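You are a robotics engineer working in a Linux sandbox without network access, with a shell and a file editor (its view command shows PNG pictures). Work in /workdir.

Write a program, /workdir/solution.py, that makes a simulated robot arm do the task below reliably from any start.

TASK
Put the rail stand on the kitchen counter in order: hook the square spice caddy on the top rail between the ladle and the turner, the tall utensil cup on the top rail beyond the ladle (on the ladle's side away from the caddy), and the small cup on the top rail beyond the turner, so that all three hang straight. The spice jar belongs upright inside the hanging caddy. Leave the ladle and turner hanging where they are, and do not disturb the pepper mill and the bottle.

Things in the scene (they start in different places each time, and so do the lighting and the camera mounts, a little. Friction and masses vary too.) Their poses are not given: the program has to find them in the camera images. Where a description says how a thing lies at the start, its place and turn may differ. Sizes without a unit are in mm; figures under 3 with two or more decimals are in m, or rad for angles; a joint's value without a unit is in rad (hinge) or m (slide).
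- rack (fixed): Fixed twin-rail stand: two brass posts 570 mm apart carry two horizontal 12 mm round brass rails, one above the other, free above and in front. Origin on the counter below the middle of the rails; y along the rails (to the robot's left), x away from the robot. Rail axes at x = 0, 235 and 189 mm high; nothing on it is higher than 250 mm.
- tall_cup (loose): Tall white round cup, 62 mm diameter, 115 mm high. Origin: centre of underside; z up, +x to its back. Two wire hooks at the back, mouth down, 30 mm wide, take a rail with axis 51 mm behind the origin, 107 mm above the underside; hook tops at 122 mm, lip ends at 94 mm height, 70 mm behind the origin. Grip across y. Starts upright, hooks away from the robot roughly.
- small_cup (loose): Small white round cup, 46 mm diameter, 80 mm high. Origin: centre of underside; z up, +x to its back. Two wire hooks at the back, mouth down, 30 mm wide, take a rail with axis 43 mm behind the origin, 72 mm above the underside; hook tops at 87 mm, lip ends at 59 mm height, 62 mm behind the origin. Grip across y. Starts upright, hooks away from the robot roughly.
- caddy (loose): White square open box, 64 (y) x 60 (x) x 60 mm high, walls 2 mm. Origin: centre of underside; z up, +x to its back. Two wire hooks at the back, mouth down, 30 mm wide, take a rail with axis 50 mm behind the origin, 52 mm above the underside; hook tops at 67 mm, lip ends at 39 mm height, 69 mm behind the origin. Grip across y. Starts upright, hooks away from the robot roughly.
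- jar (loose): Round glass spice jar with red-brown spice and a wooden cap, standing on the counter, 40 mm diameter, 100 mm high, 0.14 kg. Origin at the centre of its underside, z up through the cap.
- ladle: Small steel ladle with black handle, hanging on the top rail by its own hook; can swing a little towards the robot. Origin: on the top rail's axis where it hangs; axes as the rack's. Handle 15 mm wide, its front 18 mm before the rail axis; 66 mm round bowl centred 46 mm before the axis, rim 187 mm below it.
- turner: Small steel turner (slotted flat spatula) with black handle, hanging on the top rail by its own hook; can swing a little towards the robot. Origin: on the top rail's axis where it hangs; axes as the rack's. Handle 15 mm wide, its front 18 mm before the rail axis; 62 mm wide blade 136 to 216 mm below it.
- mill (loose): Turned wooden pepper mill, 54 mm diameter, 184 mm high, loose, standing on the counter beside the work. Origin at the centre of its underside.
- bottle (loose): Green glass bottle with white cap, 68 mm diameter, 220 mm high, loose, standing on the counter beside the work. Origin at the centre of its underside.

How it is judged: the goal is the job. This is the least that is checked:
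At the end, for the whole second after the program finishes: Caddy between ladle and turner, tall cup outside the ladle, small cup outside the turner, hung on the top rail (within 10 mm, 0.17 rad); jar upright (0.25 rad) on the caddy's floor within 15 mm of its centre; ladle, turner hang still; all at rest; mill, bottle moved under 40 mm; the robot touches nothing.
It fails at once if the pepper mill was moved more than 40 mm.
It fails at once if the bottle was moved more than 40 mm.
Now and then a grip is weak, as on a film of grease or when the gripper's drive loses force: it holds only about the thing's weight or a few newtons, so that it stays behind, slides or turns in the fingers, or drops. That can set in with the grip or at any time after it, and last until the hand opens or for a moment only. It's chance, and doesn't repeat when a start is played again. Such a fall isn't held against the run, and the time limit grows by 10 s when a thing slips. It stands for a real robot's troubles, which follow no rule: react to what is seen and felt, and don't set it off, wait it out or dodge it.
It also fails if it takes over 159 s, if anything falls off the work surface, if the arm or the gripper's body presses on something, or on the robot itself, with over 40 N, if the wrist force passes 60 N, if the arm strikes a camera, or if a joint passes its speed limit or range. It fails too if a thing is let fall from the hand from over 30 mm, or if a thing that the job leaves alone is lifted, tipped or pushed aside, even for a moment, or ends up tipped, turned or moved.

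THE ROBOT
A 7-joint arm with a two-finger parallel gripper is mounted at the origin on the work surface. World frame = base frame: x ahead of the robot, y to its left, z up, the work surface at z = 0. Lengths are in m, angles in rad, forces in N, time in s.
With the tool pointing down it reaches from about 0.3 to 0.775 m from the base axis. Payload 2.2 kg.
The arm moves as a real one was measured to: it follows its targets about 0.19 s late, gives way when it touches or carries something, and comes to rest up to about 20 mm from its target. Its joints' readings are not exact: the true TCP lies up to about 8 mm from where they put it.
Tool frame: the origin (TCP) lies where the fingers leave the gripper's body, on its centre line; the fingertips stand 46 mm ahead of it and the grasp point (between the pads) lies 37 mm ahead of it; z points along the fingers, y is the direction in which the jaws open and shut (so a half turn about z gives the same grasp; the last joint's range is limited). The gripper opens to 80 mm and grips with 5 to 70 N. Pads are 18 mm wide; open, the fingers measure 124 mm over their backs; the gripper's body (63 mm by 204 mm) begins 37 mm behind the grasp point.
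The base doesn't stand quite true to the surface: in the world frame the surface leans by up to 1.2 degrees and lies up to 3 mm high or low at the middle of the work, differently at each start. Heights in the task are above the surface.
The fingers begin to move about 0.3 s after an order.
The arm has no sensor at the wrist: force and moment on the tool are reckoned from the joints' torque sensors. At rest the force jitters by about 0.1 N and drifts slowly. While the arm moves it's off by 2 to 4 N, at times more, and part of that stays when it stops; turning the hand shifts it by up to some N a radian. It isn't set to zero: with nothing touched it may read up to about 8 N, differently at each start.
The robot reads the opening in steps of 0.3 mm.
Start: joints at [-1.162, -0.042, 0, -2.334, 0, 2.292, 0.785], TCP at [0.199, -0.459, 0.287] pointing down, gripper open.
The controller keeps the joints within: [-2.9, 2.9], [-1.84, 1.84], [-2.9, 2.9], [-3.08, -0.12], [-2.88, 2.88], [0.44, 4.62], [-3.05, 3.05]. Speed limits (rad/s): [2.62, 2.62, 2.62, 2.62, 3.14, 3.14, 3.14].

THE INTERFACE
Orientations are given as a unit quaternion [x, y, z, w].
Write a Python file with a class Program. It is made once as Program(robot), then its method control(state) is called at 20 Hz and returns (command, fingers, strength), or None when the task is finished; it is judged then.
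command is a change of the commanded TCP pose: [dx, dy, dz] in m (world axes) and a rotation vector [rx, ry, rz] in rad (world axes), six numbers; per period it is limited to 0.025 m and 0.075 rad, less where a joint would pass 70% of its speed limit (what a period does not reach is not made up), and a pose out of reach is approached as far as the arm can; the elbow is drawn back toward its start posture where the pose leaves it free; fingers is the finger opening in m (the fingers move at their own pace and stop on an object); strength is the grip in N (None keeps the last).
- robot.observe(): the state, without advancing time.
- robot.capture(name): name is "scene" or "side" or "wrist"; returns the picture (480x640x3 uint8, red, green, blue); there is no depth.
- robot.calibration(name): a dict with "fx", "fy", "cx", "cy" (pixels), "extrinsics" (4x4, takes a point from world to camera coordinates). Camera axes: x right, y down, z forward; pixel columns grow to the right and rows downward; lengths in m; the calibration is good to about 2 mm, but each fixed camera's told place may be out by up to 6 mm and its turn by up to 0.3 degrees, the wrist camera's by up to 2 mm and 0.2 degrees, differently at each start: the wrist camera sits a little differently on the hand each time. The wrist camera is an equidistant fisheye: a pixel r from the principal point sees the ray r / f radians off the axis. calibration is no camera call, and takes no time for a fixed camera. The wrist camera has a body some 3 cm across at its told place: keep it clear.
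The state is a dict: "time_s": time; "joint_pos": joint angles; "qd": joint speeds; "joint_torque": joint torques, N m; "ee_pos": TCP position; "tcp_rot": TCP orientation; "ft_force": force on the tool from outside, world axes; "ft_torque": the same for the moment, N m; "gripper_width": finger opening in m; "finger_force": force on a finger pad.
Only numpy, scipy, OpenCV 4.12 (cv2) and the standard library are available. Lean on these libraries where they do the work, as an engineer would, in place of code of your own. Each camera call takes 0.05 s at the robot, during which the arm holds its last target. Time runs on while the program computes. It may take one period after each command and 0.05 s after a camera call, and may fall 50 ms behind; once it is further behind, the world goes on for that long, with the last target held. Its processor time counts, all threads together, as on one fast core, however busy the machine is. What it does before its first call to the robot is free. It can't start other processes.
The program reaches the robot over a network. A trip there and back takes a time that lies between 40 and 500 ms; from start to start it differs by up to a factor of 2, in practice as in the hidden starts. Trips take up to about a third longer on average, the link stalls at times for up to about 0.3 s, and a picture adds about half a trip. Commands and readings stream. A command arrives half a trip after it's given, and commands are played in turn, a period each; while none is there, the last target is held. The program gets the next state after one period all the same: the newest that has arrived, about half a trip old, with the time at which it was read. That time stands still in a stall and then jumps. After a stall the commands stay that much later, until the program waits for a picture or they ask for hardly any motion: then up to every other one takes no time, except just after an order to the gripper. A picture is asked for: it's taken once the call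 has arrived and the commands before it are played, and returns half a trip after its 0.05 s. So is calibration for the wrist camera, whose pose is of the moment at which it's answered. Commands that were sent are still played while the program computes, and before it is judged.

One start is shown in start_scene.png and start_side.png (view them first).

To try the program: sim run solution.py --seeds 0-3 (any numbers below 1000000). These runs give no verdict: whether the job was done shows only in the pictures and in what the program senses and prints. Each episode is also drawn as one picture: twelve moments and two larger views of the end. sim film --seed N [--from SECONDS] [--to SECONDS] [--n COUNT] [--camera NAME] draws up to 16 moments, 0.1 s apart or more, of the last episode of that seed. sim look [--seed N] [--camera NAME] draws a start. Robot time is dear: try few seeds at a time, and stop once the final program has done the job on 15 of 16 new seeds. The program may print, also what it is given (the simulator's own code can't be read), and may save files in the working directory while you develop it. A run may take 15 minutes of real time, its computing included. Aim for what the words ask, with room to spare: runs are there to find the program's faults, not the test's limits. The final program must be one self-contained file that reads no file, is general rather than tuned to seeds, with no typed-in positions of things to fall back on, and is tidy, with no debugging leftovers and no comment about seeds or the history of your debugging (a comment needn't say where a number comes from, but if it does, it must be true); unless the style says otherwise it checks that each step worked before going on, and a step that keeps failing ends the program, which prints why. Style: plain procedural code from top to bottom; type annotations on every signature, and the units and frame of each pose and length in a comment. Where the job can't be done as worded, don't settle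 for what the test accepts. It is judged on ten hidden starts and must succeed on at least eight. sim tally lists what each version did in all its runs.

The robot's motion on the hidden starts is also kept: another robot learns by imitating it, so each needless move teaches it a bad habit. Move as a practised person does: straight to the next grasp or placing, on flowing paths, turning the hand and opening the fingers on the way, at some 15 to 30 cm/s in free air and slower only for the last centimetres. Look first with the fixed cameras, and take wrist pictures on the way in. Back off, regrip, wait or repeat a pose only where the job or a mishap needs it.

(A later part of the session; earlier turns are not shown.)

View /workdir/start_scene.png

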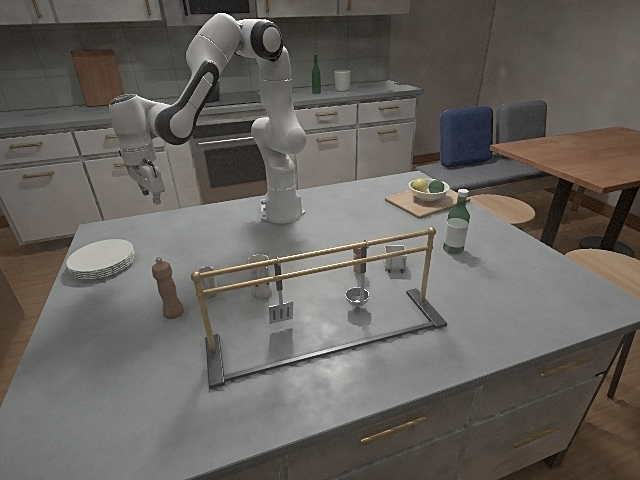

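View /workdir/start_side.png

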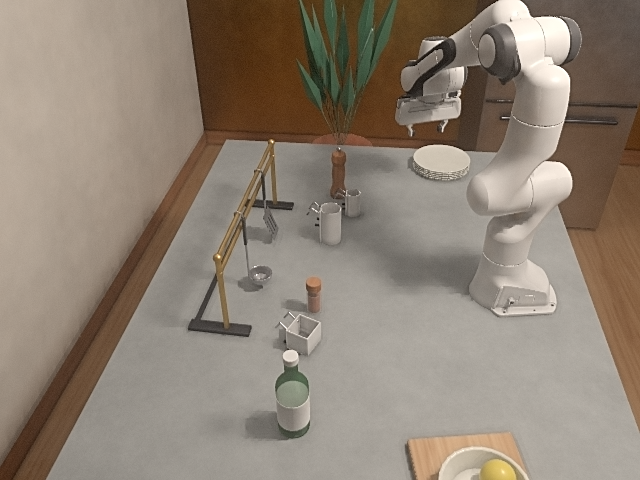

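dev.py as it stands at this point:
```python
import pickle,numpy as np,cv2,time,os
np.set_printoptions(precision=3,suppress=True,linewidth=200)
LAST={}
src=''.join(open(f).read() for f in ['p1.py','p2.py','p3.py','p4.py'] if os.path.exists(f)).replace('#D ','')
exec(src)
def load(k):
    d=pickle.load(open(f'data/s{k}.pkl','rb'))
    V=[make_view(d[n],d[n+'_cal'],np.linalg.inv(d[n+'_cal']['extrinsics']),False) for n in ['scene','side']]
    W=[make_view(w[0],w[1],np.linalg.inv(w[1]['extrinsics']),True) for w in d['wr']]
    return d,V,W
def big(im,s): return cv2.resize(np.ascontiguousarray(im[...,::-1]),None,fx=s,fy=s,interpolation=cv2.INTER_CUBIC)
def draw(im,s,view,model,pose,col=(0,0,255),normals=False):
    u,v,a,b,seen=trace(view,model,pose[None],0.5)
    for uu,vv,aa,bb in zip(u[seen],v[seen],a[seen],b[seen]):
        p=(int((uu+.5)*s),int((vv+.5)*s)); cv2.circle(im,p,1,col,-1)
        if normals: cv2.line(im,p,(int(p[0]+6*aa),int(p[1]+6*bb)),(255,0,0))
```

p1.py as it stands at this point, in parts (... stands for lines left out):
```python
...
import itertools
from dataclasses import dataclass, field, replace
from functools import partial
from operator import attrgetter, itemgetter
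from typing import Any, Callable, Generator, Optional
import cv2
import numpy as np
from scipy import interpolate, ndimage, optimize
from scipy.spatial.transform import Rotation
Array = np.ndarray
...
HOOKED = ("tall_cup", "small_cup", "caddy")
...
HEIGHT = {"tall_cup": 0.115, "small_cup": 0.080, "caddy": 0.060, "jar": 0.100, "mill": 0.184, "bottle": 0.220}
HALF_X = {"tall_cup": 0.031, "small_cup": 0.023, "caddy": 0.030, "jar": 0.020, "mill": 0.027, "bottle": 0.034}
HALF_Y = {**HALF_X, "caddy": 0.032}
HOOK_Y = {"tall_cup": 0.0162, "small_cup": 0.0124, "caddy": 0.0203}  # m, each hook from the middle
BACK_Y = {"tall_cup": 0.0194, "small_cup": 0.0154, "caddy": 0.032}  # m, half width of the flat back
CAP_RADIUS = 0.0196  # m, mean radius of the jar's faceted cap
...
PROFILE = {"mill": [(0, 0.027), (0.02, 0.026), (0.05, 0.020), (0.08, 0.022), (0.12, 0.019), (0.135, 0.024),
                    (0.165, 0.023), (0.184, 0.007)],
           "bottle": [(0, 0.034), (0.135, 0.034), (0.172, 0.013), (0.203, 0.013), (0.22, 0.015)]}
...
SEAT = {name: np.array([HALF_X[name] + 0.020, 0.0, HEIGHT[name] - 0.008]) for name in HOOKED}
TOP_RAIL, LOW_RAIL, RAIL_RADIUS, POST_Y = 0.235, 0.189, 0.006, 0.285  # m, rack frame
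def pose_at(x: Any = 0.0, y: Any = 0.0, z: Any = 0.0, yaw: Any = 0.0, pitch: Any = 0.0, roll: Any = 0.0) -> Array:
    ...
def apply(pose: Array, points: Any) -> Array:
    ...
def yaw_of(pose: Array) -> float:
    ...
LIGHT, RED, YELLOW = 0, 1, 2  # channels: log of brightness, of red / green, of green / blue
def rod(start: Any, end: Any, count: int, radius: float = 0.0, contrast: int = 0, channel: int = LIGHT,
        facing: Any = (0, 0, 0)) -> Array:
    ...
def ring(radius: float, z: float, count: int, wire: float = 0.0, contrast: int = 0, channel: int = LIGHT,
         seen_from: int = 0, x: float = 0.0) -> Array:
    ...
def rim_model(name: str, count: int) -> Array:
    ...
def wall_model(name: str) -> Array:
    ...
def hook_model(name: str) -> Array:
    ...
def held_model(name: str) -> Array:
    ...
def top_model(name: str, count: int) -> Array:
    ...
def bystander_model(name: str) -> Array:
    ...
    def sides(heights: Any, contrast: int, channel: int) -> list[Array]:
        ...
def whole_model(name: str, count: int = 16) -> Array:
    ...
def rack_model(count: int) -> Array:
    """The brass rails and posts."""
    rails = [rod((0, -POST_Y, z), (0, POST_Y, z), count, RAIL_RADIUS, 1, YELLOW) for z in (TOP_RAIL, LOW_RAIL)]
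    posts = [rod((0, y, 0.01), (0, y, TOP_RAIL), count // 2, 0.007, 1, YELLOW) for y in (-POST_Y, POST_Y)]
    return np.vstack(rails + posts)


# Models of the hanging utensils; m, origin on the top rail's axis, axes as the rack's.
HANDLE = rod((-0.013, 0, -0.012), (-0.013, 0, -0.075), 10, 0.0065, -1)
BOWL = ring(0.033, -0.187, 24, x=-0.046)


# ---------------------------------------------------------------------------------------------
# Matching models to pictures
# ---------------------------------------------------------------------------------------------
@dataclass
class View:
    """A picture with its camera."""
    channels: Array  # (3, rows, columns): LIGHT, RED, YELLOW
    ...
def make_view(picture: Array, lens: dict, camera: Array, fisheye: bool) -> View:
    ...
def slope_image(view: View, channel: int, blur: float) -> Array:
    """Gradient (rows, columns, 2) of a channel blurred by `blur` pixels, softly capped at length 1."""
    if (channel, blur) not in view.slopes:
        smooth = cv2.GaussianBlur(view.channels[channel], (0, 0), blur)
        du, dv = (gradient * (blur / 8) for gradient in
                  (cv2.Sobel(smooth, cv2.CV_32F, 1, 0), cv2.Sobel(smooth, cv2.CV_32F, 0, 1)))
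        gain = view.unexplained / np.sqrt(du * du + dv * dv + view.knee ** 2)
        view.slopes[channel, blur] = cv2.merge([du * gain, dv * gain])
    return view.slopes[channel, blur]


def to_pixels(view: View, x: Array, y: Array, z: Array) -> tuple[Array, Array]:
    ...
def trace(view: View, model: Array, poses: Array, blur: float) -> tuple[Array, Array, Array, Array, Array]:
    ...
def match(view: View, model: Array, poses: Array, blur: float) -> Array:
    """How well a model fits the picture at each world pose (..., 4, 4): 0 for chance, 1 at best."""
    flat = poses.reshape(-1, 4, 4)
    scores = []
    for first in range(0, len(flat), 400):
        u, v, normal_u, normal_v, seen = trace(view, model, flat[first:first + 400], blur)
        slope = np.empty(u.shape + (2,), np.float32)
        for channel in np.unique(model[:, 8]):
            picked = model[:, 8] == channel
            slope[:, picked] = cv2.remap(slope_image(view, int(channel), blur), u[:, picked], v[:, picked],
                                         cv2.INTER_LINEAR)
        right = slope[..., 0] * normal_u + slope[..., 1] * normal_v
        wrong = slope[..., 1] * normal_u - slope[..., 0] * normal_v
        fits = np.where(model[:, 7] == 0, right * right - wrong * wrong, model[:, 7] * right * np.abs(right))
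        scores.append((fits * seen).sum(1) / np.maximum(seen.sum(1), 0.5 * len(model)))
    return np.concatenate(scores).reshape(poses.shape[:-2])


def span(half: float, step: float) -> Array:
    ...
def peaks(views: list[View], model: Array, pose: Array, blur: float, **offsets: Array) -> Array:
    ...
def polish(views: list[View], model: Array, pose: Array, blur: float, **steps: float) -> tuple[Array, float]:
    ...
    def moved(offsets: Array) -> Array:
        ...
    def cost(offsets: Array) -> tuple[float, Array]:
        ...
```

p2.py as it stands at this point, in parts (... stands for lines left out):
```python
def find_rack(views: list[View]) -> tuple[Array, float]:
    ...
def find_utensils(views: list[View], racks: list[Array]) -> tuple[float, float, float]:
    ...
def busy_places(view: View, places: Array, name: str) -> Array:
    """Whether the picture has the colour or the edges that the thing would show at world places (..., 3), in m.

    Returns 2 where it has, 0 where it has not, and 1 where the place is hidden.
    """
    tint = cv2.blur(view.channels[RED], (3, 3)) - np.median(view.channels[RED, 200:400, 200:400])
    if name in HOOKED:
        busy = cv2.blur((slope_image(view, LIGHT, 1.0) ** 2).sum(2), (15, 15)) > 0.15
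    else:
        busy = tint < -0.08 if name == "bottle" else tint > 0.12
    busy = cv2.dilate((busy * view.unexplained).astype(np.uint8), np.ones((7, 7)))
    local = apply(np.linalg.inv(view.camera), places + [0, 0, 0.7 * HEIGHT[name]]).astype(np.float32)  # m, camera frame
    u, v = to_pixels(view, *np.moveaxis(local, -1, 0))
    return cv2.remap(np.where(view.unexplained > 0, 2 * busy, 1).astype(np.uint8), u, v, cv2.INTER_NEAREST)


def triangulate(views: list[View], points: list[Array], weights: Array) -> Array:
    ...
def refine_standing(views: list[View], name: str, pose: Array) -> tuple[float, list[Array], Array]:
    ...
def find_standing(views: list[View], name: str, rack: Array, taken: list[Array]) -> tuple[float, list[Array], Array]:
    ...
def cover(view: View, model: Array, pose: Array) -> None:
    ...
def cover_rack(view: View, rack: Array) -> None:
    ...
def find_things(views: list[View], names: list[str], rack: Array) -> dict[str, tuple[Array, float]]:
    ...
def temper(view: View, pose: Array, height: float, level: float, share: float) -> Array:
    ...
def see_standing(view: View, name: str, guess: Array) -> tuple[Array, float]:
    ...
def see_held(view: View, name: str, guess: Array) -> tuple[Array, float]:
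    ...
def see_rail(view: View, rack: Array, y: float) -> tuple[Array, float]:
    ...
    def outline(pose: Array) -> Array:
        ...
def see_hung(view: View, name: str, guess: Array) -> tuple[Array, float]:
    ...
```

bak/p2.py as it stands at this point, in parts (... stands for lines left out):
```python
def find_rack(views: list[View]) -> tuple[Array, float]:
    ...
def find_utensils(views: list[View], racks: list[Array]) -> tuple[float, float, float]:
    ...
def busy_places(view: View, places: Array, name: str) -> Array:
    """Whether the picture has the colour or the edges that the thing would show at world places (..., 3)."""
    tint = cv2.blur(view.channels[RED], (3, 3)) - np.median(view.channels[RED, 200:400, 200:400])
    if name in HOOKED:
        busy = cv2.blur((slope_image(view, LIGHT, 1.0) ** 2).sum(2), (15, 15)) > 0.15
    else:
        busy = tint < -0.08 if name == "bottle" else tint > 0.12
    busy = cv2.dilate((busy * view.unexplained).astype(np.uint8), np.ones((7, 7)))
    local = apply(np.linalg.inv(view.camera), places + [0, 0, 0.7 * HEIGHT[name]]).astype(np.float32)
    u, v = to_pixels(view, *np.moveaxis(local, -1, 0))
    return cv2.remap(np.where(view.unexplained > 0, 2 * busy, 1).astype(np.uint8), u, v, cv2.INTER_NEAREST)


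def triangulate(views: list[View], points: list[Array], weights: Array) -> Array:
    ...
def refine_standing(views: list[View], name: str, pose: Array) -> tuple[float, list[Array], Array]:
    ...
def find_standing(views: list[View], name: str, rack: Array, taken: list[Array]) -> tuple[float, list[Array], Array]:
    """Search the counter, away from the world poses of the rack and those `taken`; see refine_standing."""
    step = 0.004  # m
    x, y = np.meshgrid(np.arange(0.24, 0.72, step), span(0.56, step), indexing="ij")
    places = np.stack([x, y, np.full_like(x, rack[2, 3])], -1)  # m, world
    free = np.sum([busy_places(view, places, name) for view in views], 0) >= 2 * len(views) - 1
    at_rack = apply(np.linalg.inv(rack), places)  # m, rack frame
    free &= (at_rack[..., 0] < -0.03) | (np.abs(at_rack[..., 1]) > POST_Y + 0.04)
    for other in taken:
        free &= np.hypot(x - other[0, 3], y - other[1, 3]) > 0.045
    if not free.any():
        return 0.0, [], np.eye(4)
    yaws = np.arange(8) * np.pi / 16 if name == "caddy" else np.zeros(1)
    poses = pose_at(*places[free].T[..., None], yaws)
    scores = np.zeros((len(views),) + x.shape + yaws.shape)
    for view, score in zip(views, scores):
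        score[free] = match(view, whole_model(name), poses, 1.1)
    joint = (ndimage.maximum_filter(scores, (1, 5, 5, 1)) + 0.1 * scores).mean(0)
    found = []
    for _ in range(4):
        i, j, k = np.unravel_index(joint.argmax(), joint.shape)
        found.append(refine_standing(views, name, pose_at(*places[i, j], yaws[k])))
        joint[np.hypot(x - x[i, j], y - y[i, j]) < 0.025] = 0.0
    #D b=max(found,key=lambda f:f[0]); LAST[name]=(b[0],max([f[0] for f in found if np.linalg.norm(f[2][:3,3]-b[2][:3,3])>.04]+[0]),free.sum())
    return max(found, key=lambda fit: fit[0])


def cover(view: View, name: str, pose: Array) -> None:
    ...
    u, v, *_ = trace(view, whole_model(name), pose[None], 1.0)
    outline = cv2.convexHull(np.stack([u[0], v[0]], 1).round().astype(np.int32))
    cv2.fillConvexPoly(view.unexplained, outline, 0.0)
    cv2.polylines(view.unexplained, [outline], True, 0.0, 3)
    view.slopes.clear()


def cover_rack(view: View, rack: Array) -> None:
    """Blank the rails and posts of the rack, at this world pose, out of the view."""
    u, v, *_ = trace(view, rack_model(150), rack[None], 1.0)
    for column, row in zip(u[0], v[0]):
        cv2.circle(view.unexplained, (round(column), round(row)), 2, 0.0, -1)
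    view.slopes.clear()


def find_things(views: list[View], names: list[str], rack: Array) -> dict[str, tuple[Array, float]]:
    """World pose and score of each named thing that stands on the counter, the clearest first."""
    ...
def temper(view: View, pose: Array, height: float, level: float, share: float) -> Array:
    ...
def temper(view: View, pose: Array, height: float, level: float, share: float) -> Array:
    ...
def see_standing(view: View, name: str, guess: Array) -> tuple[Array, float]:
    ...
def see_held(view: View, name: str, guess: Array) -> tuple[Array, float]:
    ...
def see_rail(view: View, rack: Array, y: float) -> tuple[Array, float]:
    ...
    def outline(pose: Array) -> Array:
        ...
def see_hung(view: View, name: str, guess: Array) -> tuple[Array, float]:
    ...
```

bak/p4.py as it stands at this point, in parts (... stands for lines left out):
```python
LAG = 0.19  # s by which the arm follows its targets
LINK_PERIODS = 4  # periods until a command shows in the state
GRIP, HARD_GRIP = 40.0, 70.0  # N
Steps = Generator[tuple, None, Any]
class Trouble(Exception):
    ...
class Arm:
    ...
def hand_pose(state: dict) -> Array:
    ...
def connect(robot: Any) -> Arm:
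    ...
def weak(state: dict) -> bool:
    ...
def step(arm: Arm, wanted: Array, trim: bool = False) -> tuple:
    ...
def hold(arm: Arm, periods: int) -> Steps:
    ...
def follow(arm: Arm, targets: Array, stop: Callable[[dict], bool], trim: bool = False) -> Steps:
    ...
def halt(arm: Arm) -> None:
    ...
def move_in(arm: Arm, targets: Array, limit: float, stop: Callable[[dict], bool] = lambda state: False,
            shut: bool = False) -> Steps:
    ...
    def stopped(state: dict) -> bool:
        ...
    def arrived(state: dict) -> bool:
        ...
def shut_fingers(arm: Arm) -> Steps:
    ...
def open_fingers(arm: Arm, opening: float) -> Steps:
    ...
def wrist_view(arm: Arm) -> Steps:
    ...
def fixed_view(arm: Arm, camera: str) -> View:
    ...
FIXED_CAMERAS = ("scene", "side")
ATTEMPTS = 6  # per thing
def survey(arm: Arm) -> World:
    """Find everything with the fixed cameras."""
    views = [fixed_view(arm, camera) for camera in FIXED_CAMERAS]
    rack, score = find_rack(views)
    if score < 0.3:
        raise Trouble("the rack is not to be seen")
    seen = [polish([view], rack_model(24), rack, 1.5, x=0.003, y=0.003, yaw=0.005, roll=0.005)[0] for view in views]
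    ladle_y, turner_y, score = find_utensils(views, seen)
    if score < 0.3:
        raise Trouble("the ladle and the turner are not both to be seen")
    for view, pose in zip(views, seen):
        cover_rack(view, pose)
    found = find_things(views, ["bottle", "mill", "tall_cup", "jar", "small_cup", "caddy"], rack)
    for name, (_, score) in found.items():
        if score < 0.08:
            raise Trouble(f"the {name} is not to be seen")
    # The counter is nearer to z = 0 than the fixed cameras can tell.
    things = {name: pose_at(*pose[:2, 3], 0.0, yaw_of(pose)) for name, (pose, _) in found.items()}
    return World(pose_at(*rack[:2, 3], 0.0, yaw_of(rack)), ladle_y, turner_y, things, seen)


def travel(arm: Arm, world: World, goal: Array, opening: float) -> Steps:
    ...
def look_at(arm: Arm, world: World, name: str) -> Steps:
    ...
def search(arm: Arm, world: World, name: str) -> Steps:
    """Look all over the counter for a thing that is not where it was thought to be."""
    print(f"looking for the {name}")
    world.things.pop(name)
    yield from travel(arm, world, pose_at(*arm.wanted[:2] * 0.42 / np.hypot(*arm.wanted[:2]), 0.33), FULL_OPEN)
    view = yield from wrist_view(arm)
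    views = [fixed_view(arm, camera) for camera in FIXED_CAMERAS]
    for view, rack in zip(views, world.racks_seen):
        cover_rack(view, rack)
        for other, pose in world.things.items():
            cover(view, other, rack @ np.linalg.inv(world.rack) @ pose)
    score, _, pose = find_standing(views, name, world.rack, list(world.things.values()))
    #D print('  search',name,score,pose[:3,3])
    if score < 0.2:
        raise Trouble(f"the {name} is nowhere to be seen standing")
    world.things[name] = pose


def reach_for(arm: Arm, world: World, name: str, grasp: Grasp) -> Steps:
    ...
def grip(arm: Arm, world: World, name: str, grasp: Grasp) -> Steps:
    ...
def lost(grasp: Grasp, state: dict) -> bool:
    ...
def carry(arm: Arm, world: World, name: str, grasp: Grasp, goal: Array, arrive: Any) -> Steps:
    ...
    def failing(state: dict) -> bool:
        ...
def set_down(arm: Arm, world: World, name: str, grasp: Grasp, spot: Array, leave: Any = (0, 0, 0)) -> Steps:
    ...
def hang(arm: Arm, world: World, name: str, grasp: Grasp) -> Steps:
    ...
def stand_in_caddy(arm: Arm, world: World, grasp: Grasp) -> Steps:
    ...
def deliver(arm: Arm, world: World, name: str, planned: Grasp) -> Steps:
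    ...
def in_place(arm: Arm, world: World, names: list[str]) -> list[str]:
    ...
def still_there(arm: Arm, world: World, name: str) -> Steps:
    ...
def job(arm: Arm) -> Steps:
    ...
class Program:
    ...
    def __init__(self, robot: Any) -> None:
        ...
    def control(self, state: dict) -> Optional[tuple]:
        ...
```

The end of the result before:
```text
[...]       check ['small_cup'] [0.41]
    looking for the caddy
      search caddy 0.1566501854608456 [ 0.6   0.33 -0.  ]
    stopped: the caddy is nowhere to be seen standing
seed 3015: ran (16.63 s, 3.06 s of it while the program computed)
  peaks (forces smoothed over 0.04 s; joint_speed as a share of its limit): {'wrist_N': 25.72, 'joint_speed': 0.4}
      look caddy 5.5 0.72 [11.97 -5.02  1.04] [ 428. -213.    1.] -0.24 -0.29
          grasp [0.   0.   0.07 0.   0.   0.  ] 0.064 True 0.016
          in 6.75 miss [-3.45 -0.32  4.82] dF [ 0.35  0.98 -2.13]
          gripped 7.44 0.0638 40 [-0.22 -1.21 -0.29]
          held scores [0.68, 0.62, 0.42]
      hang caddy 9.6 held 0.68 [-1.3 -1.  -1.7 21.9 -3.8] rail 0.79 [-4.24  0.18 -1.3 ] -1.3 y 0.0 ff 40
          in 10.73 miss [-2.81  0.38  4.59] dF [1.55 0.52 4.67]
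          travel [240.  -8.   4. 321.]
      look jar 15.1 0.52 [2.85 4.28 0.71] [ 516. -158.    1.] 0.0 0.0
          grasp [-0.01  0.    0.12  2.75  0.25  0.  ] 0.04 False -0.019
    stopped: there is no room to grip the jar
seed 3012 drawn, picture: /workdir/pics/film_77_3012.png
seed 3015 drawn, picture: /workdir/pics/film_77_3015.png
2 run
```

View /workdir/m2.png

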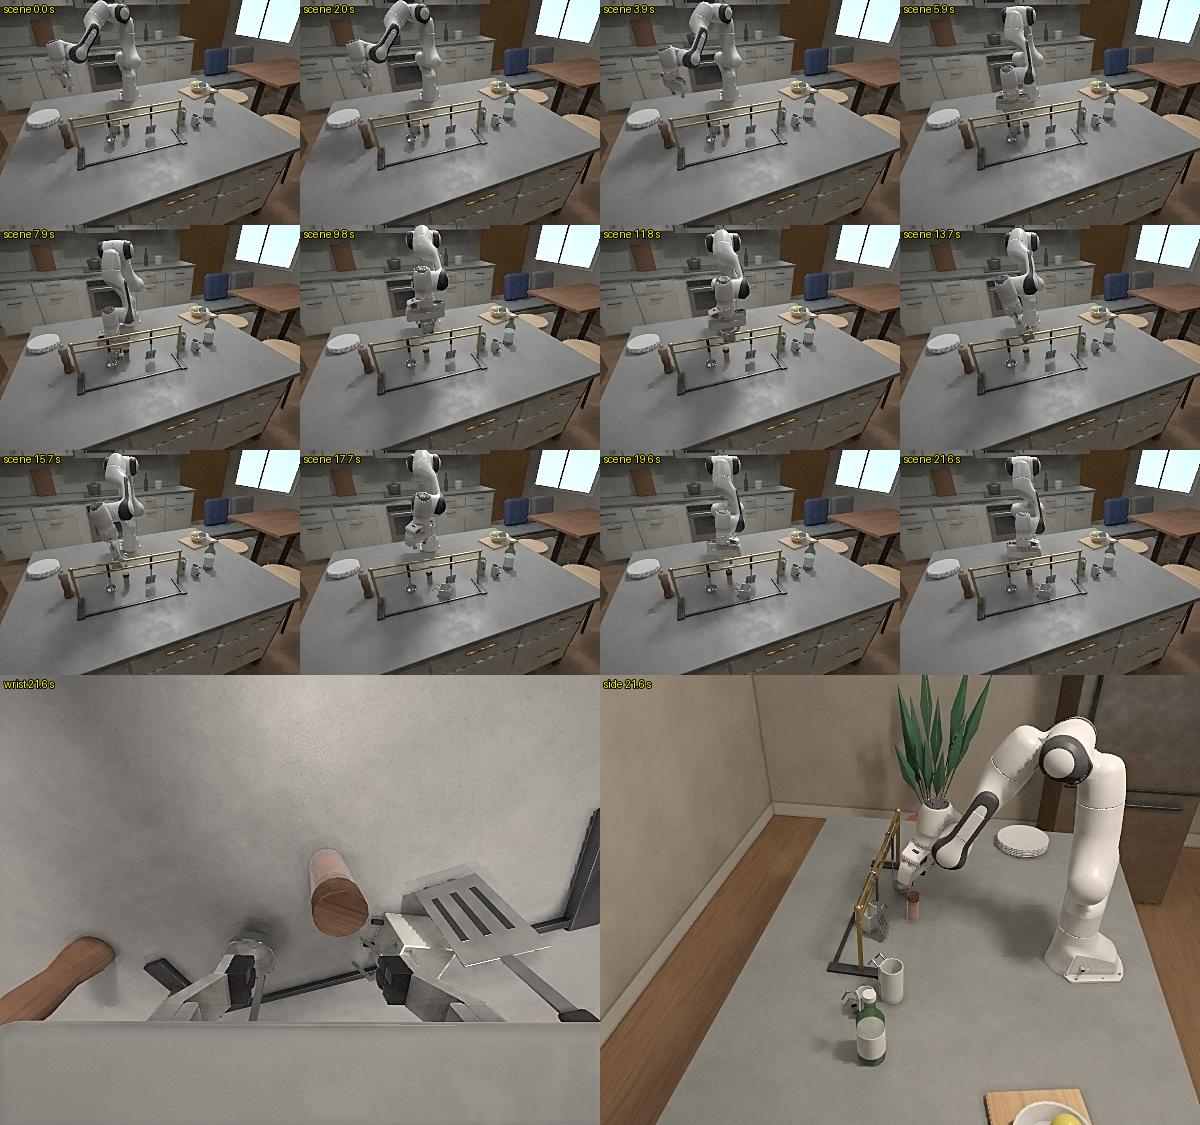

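```bash
cd /workdir && export OMP_NUM_THREADS=1 && cat > sv.py <<'E'
from dev import *
import sys
ims=[]
for k in sys.argv[1:]:
    R=pickle.load(open(f'rec/s{k}.pkl','rb'))
    class Rb:
        def calibration(s,n): return R[n]
        def capture(s,n): return next(p[1] for p in R['pics'] if p[0]==n)
    class A: robot=Rb()
    w=survey(A);print({n:(w.things[n][:2,3],LAST[n]) for n in w.things},w.rack[:2,3],w.ladle_y,w.turner_y)
    row=[]
    for cam,box in (('scene',(190,400,120,500)),('side',(150,450,160,420))):
        v=fixed_view(A,cam);im=big(A.robot.capture(cam),3)
        for n,p in w.things.items(): draw(im,3,v,whole_model(n),p)
        im=im[box[0]*3:box[1]*3,box[2]*3:box[3]*3];row.append(cv2.copyMakeBorder(im,0,900-im.shape[0],0,0,0))
    ims.append(np.hstack(row))
cv2.imwrite('m1.png',np.vstack(ims))
E
python3 sv.py 3012
```

View /workdir/m1.png

```text
{'bottle': (array([ 0.537, -0.404]), (0.6180685433474454, 0, np.int64(697))), 'mill': (array([0.529, 0.452]), (0.5883629949469316, 0, np.int64(907))), 'tall_cup': (array([ 0.373, -0.216]), (0.5030131237374412, 0.18068928209443885, np.int64(8652))), 'small_cup': (array([ 0.476, -0.05 ]), (0.36761559440809133, 0.2158747771207024, np.int64(7248))), 'jar': (array([0.484, 0.033]), (0.2015856901804606, 0.1378744023817557, np.int64(361))), 'caddy': (array([ 0.591, -0.131]), (0.1524151904796738, 0.13470174331949758, np.int64(5978)))} [ 0.64  -0.022] -0.11 0.114
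```

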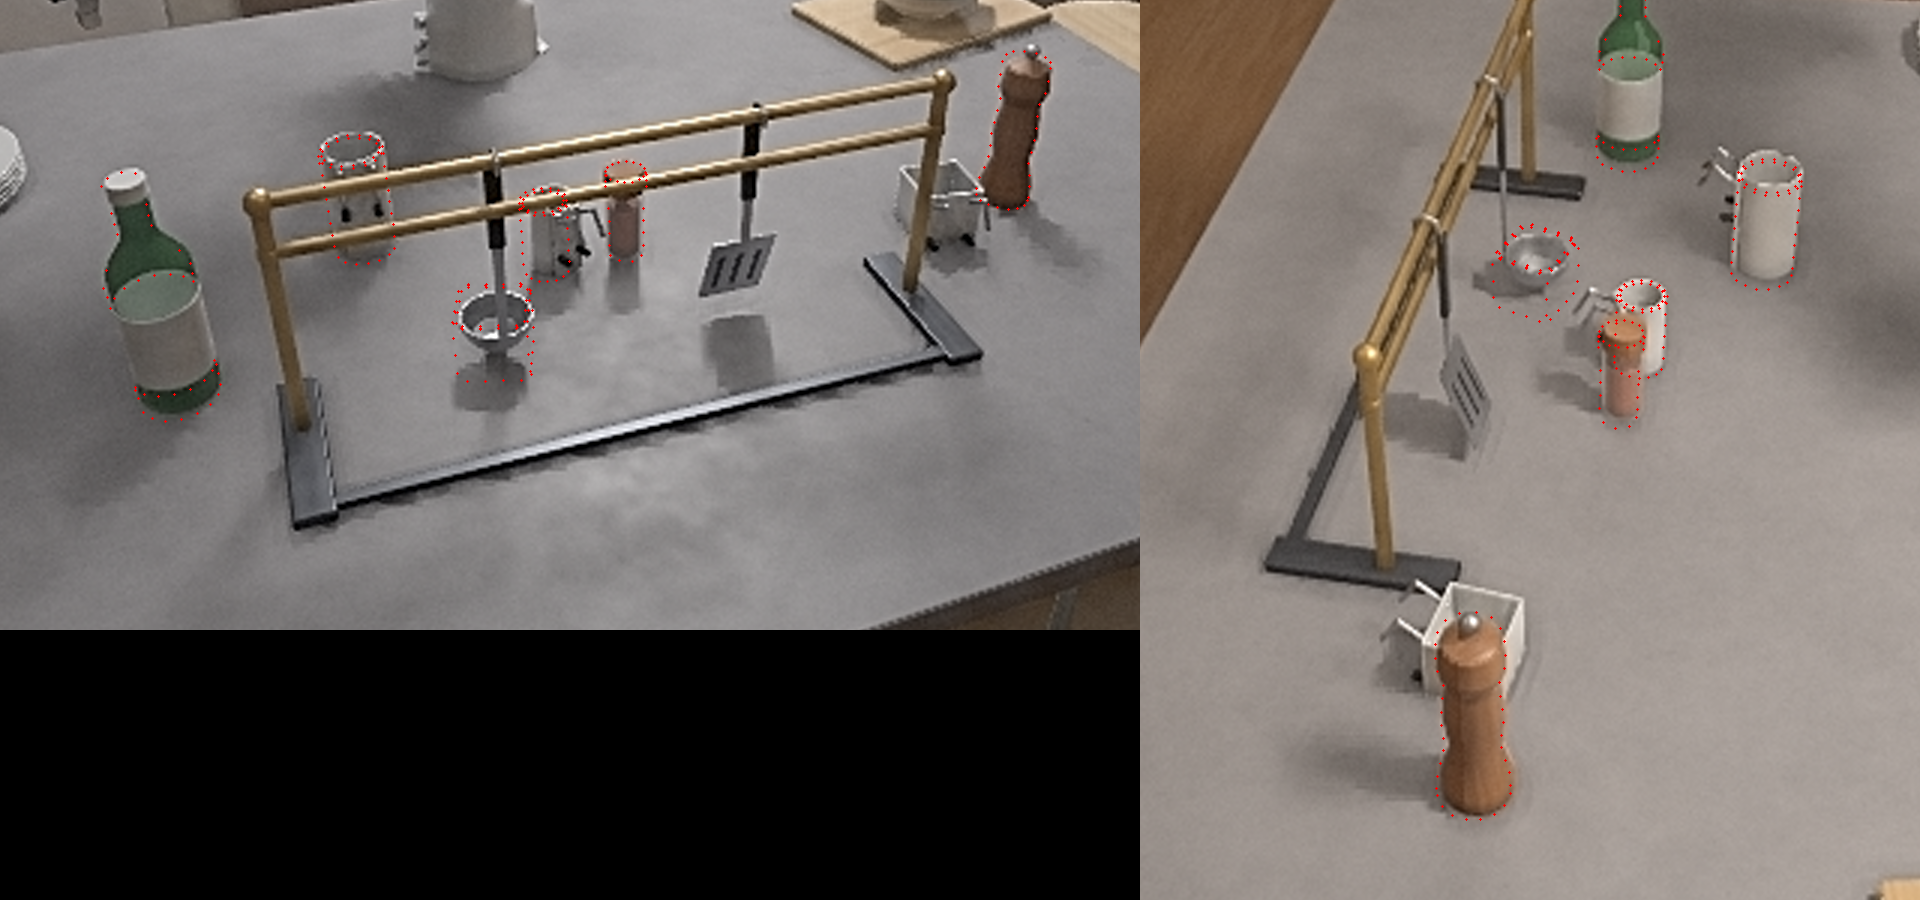

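```bash
cd /workdir && export OMP_NUM_THREADS=1 OPENBLAS_NUM_THREADS=1 && nproc && cat > mkset.py <<'E'
from dev import *
import glob
res=pickle.load(open('res.pkl','rb'));S={}
for k in range(24):
    d=pickle.load(open(f'data/s{k}.pkl','rb'))
    S[k]=({n:(d[n],d[n+'_cal']) for n in('scene','side')},{n:p for n,p in res[k][3].items()})
for f in glob.glob('rec/s*.pkl'):
    k=int(f[5:-4])
    R=pickle.load(open(f,'rb'));T={}
    for i,c,n,p,r in R['show']:
        if p[2,3]<.05 and n not in T: T[n]=p
    if k==3012: T['caddy']=pose_at(.53,.34)
    if k==103: T['caddy']=pose_at(.404,-.386,0,-.71)
    if k<24: S[k][1].update(T)
    else: S[k]=({n:(next(p[1] for p in R['pics'] if p[0]==n),R[n]) for n in('scene','side')},T)
pickle.dump(S,open('set.pkl','wb'));print(len(S))
E
python3 mkset.py; cat > ev.py <<'E'
from dev import *
from multiprocessing import Pool
S=pickle.load(open('set.pkl','rb'))
def one(k):
    D,T=S[k]
    class Rb:
        def calibration(s,n): return D[n][1]
        def capture(s,n): return D[n][0]
    class A: robot=Rb()
    t=time.process_time();w=survey(A);t=time.process_time()-t
    return k,t,{n:(np.linalg.norm(w.things[n][:2,3]-T[n][:2,3]) if n in T else 0,abs((yaw_of(w.things[n])-yaw_of(T[n])+np.pi)%(2*np.pi)-np.pi) if n in T and n in HOOKED else 0,*LAST[n][:2],w.things[n][:2,3]) for n in w.things},w
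out=Pool(4).map(one,sorted(S))
print('time',np.mean([o[1] for o in out]))
for k,t,r,w in out:
    for n,(e,y,s,s2,p) in r.items():
        if e>.02 or y>.5 or s-s2<.1 or s<.22: print(k,n,'err %.3f yaw %.2f score %.2f/%.2f'%(e,y,s,s2),p)
for n in GRASPS: print(n,np.mean([o[2][n][2:4] for o in out],0),max(o[2][n][3] for o in out))
pickle.dump({o[0]:(o[3].rack,o[3].ladle_y,o[3].turner_y,o[3].things) for o in out},open('res2.pkl','wb'))
E
python3 ev.py
```

```text
1
36
time 3.749866747944445
2 small_cup err 0.023 yaw 0.06 score 0.36/0.18 [ 0.399 -0.33 ]
6 small_cup err 0.006 yaw 0.09 score 0.28/0.23 [ 0.554 -0.374]
6 caddy err 0.009 yaw 0.01 score 0.29/0.21 [ 0.501 -0.199]
9 small_cup err 0.000 yaw 0.00 score 0.30/0.25 [ 0.485 -0.101]
12 jar err 0.000 yaw 0.00 score 0.36/0.29 [ 0.56  -0.264]
13 caddy err 0.000 yaw 0.00 score 0.23/0.17 [ 0.44  -0.108]
14 jar err 0.006 yaw 0.00 score 0.16/0.05 [0.573 0.357]
15 caddy err 0.002 yaw 1.60 score 0.35/0.16 [0.509 0.313]
103 caddy err 0.006 yaw 1.51 score 0.28/0.19 [ 0.401 -0.381]
106 caddy err 0.006 yaw 0.05 score 0.24/0.17 [0.491 0.374]
107 caddy err 0.004 yaw 0.06 score 0.26/0.17 [ 0.457 -0.256]
2003 tall_cup err 0.009 yaw 0.01 score 0.24/0.19 [0.476 0.367]
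3012 jar err 0.000 yaw 0.00 score 0.20/0.14 [0.484 0.033]
3012 caddy err 0.475 yaw 0.33 score 0.15/0.13 [ 0.591 -0.131]
tall_cup [0.419 0.187] 0.2672048459450404
small_cup [0.428 0.211] 0.31233512285877674
caddy [0.364 0.179] 0.2920549822350343
jar [0.378 0.047] 0.2863751075885914
```

```bash
cd /workdir && export OMP_NUM_THREADS=1 OPENBLAS_NUM_THREADS=1 && cp p?.py bak/ && sed -i 's/Pool(4).map(one,sorted(S))/[one(k) for k in sorted(S)]/' ev.py && python3 - <<'E'
def sub(f,*pairs):
    s=open(f).read()
    for a,b in pairs:
        assert s.count(a)>=1,(f,a)
        s=s.replace(a,b)
    open(f,'w').write(s)
sub('p1.py',
('''BOWL = ring(0.033, -0.187, 24, x=-0.046)
''','''BOWL = ring(0.033, -0.187, 24, x=-0.046)
LADLE = np.vstack([BOWL, ring(0.02, -0.208, 12, x=-0.046)])
BLADE = np.vstack([rod((-0.018, y, -0.132), (-0.045, y, -0.218), 12) for y in (-0.031, 0.031)])
'''),
('''    """Gradient (rows, columns, 2) of a channel blurred by `blur` pixels, softly capped at length 1."""''',
'''    """Gradient of a channel blurred by `blur` pixels, softly capped at length 1, and `unexplained` as a third layer."""'''),
('cv2.merge([du * gain, dv * gain])','cv2.merge([du * gain, dv * gain, view.unexplained])'),
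('slope = np.empty(u.shape + (2,), np.float32)','slope = np.empty(u.shape + (3,), np.float32)'),
('''        scores.append((fits * seen).sum(1) / np.maximum(seen.sum(1), 0.5 * len(model)))''',
'''        due = seen * (0.3 + 0.7 * slope[..., 2])  # an edge that may be hidden is hardly missed
        scores.append((fits * seen).sum(1) / np.maximum(due.sum(1), 0.5 * len(model)))'''))
sub('p2.py',
('''    """Whether the picture has the colour or the edges that the thing would show at world places (..., 3), in m.

    Returns 2 where it has, 0 where it has not, and 1 where the place is hidden.
    """''','''    """Whether world places (..., 3), in m, are hidden or have the colour or the edges that the thing would show."""'''),
('(slope_image(view, LIGHT, 1.0) ** 2).sum(2)','(slope_image(view, LIGHT, 1.0)[..., :2] ** 2).sum(2)'),
('''    return cv2.remap(np.where(view.unexplained > 0, 2 * busy, 1).astype(np.uint8), u, v, cv2.INTER_NEAREST)''',
'''    return cv2.remap(busy | (view.unexplained == 0), u, v, cv2.INTER_NEAREST) > 0'''),
('np.sum([busy_places(view, places, name) for view in views], 0) >= 2 * len(views) - 1','np.all([busy_places(view, places, name) for view in views], 0)'),
('''def cover_rack(view: View, rack: Array) -> None:
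    """Blank the rails and posts of the rack, at this world pose, out of the view."""
''','''def cover_rack(view: View, rack: Array, ladle_y: float, turner_y: float) -> None:
    """Blank the rack at this world pose, and the utensils at these places on it (m, rack frame), out of the view."""
'''),
('''        cv2.circle(view.unexplained, (round(column), round(row)), 2, 0.0, -1)
    view.slopes.clear()
''','''        cv2.circle(view.unexplained, (round(column), round(row)), 2, 0.0, -1)
    cover(view, LADLE, rack @ pose_at(y=ladle_y, z=TOP_RAIL))
    cover(view, BLADE, rack @ pose_at(y=turner_y, z=TOP_RAIL))
    for y in (-POST_Y, POST_Y):
        cover(view, FOOT, rack @ pose_at(y=y))
'''))
sub('p1.py',('# Models of the hanging utensils','''FOOT = np.vstack([rod((-0.065, y, z), (0.065, y, z), 20) for y in (-0.014, 0.014) for z in (0, 0.01)])  # under a post
# Models of the hanging utensils'''))
sub('p4.py',('cover_rack(view, pose)','cover_rack(view, pose, ladle_y, turner_y)'),
('''        cover_rack(view, rack)
        cover(view, BOWL, rack @ pose_at(y=world.ladle_y, z=TOP_RAIL))
''','''        cover_rack(view, rack, world.ladle_y, world.turner_y)
'''))
s=open('sv.py').read().replace("        im=im[box","        cover_rack(v,w.racks_seen[cam=='side'],w.ladle_y,w.turner_y);m=cv2.resize(v.unexplained,None,fx=3,fy=3,interpolation=0)==0;im[m,0]=255\n        im=im[box")
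open('sv.py','w').write(s)
E
python3 sv.py 3012 3015
```

View /workdir/m1.png

```text
{'bottle': (array([ 0.537, -0.404]), (0.6177573204040527, 0, np.int64(1259))), 'mill': (array([0.529, 0.452]), (0.5887131989002228, 0, np.int64(2203))), 'tall_cup': (array([ 0.373, -0.216]), (0.5500151216983795, 0.24442781507968903, np.int64(8499))), 'jar': (array([0.483, 0.025]), (0.3740246891975403, 0.20514408499002457, np.int64(1765))), 'small_cup': (array([ 0.477, -0.048]), (0.45969992876052856, 0.21916920877993107, np.int64(6706))), 'caddy': (array([0.552, 0.348]), (0.4277626797556877, 0.23542261496186256, np.int64(5902)))} [ 0.64  -0.022] -0.11 0.114
{'bottle': (array([0.51 , 0.426]), (0.501946821808815, 0.14105857908725739, np.int64(928))), 'mill': (array([ 0.468, -0.492]), (0.5494730472564697, 0, np.int64(1646))), 'tall_cup': (array([0.493, 0.222]), (0.5363862216472626, 0.2237226404249668, np.int64(7111))), 'jar': (array([ 0.512, -0.161]), (0.4004678428173065, 0, np.int64(1062))), 'small_cup': (array([0.55 , 0.293]), (0.5499426424503326, 0.23991034924983978, np.int64(6173))), 'caddy': (array([ 0.416, -0.207]), (0.3814018312841654, 0.23019946180284023, np.int64(5650)))} [ 0.589 -0.143] -0.114 0.12
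```

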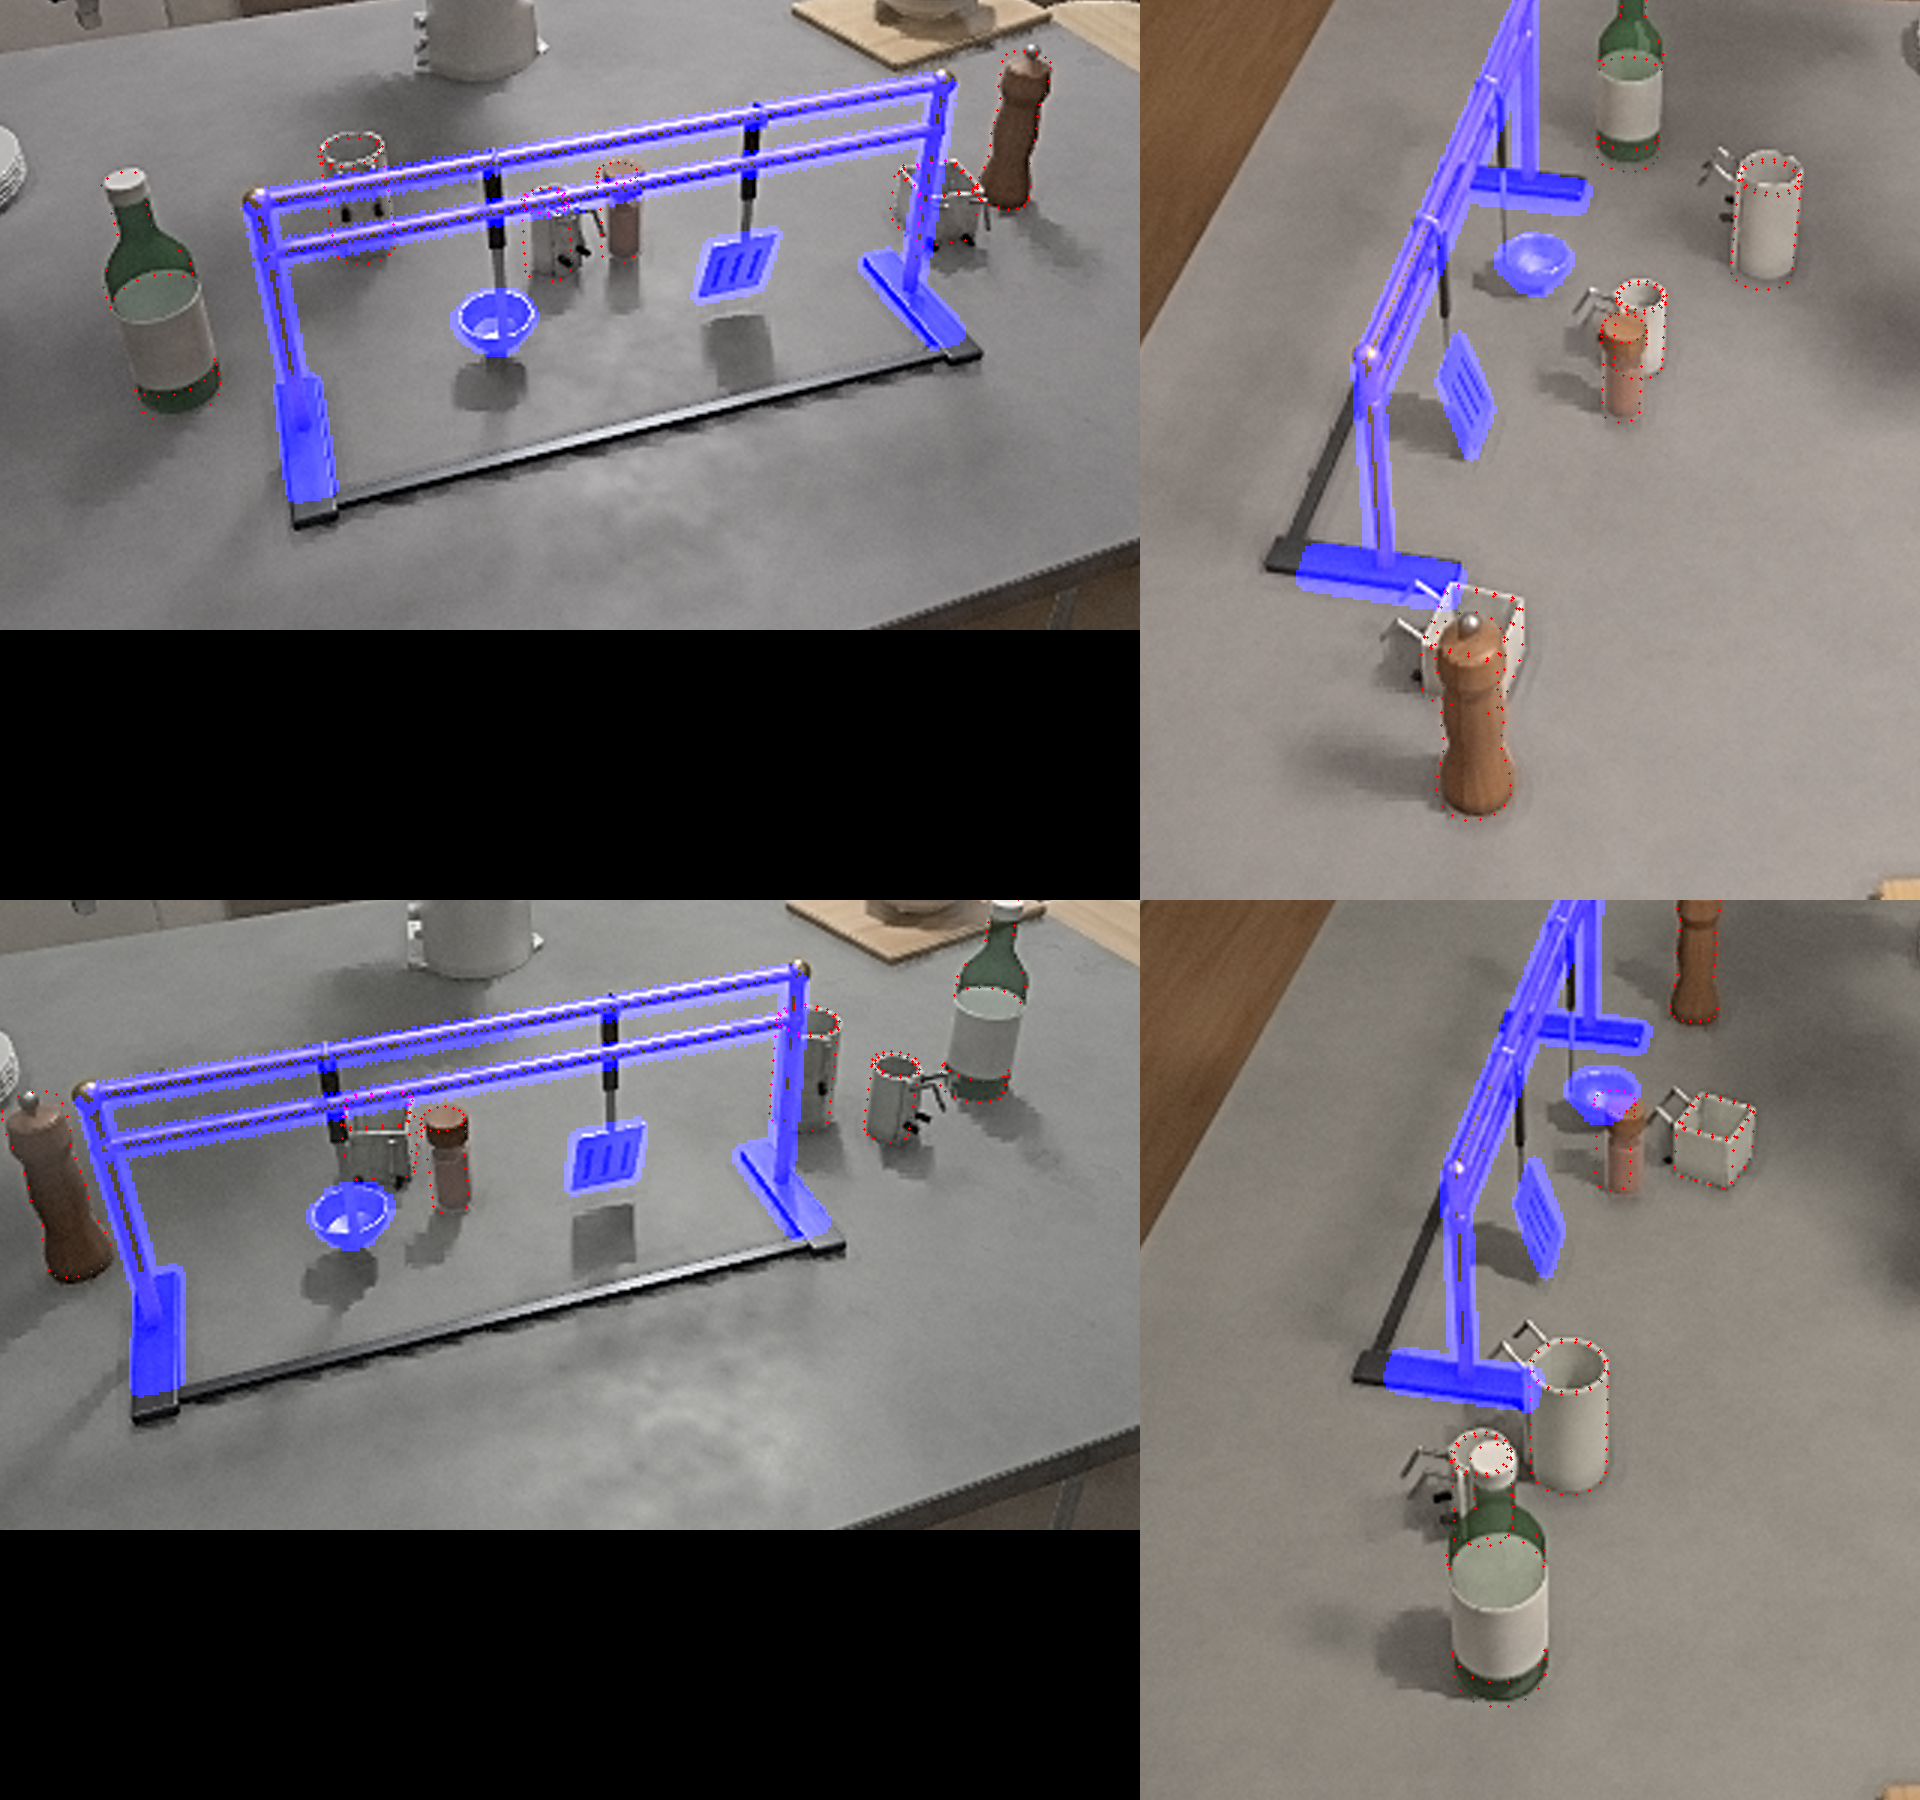

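```bash
cd /workdir && export OMP_NUM_THREADS=1 OPENBLAS_NUM_THREADS=1 && python3 ev.py; mkdir -p snap; cat > snap.py <<'E'
import pickle
class Program:
    def __init__(s,r):
        D={n:(r.capture(n),r.calibration(n)) for n in('scene','side')}
        key=int(abs(D['scene'][1]['extrinsics'][0,3])*1e7)
        pickle.dump(D,open(f'/workdir/snap/{key}.pkl','wb'));print('REC',key)
    def control(s,st): return None
E
sim run snap.py --seeds 400-447 > snap.txt; python3 - <<'P'
import re,os
t=open('snap.txt').read()
for b in re.split(r'(?m)^(?=seed \d+:)',t):
    m=re.match(r'seed (\d+):',b); k=re.search(r'REC (\d+)',b)
    if m and k: os.replace(f'snap/{k[1]}.pkl',f'snap/s{m[1]}.pkl')
P
head -4 snap.txt; ls snap | wc -l
```

```text
time 2.885777468694443
2 small_cup err 0.021 yaw 0.06 score 0.43/0.21 [ 0.399 -0.333]
6 caddy err 0.010 yaw 0.01 score 0.33/0.26 [ 0.5   -0.198]
14 jar err 0.006 yaw 0.00 score 0.21/0.11 [0.572 0.357]
15 caddy err 0.001 yaw 1.59 score 0.44/0.17 [0.51  0.313]
22 tall_cup err 0.001 yaw 0.72 score 0.38/0.18 [ 0.43  -0.312]
103 caddy err 0.004 yaw 1.51 score 0.34/0.21 [ 0.401 -0.384]
107 caddy err 0.005 yaw 0.05 score 0.30/0.21 [ 0.458 -0.257]
3012 caddy err 0.023 yaw 0.11 score 0.43/0.24 [0.552 0.348]
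tall_cup [0.477 0.204] 0.3024260699748993
small_cup [0.487 0.214] 0.27474625408649445
caddy [0.417 0.195] 0.26390063762664795
jar [0.411 0.053] 0.2999047189950943
seed 400: ran (1.83 s)
  peaks (forces smoothed over 0.04 s; joint_speed as a share of its limit): {'wrist_N': 0.05, 'joint_speed': 0.0}
  printed:
    REC 1753549
48
```

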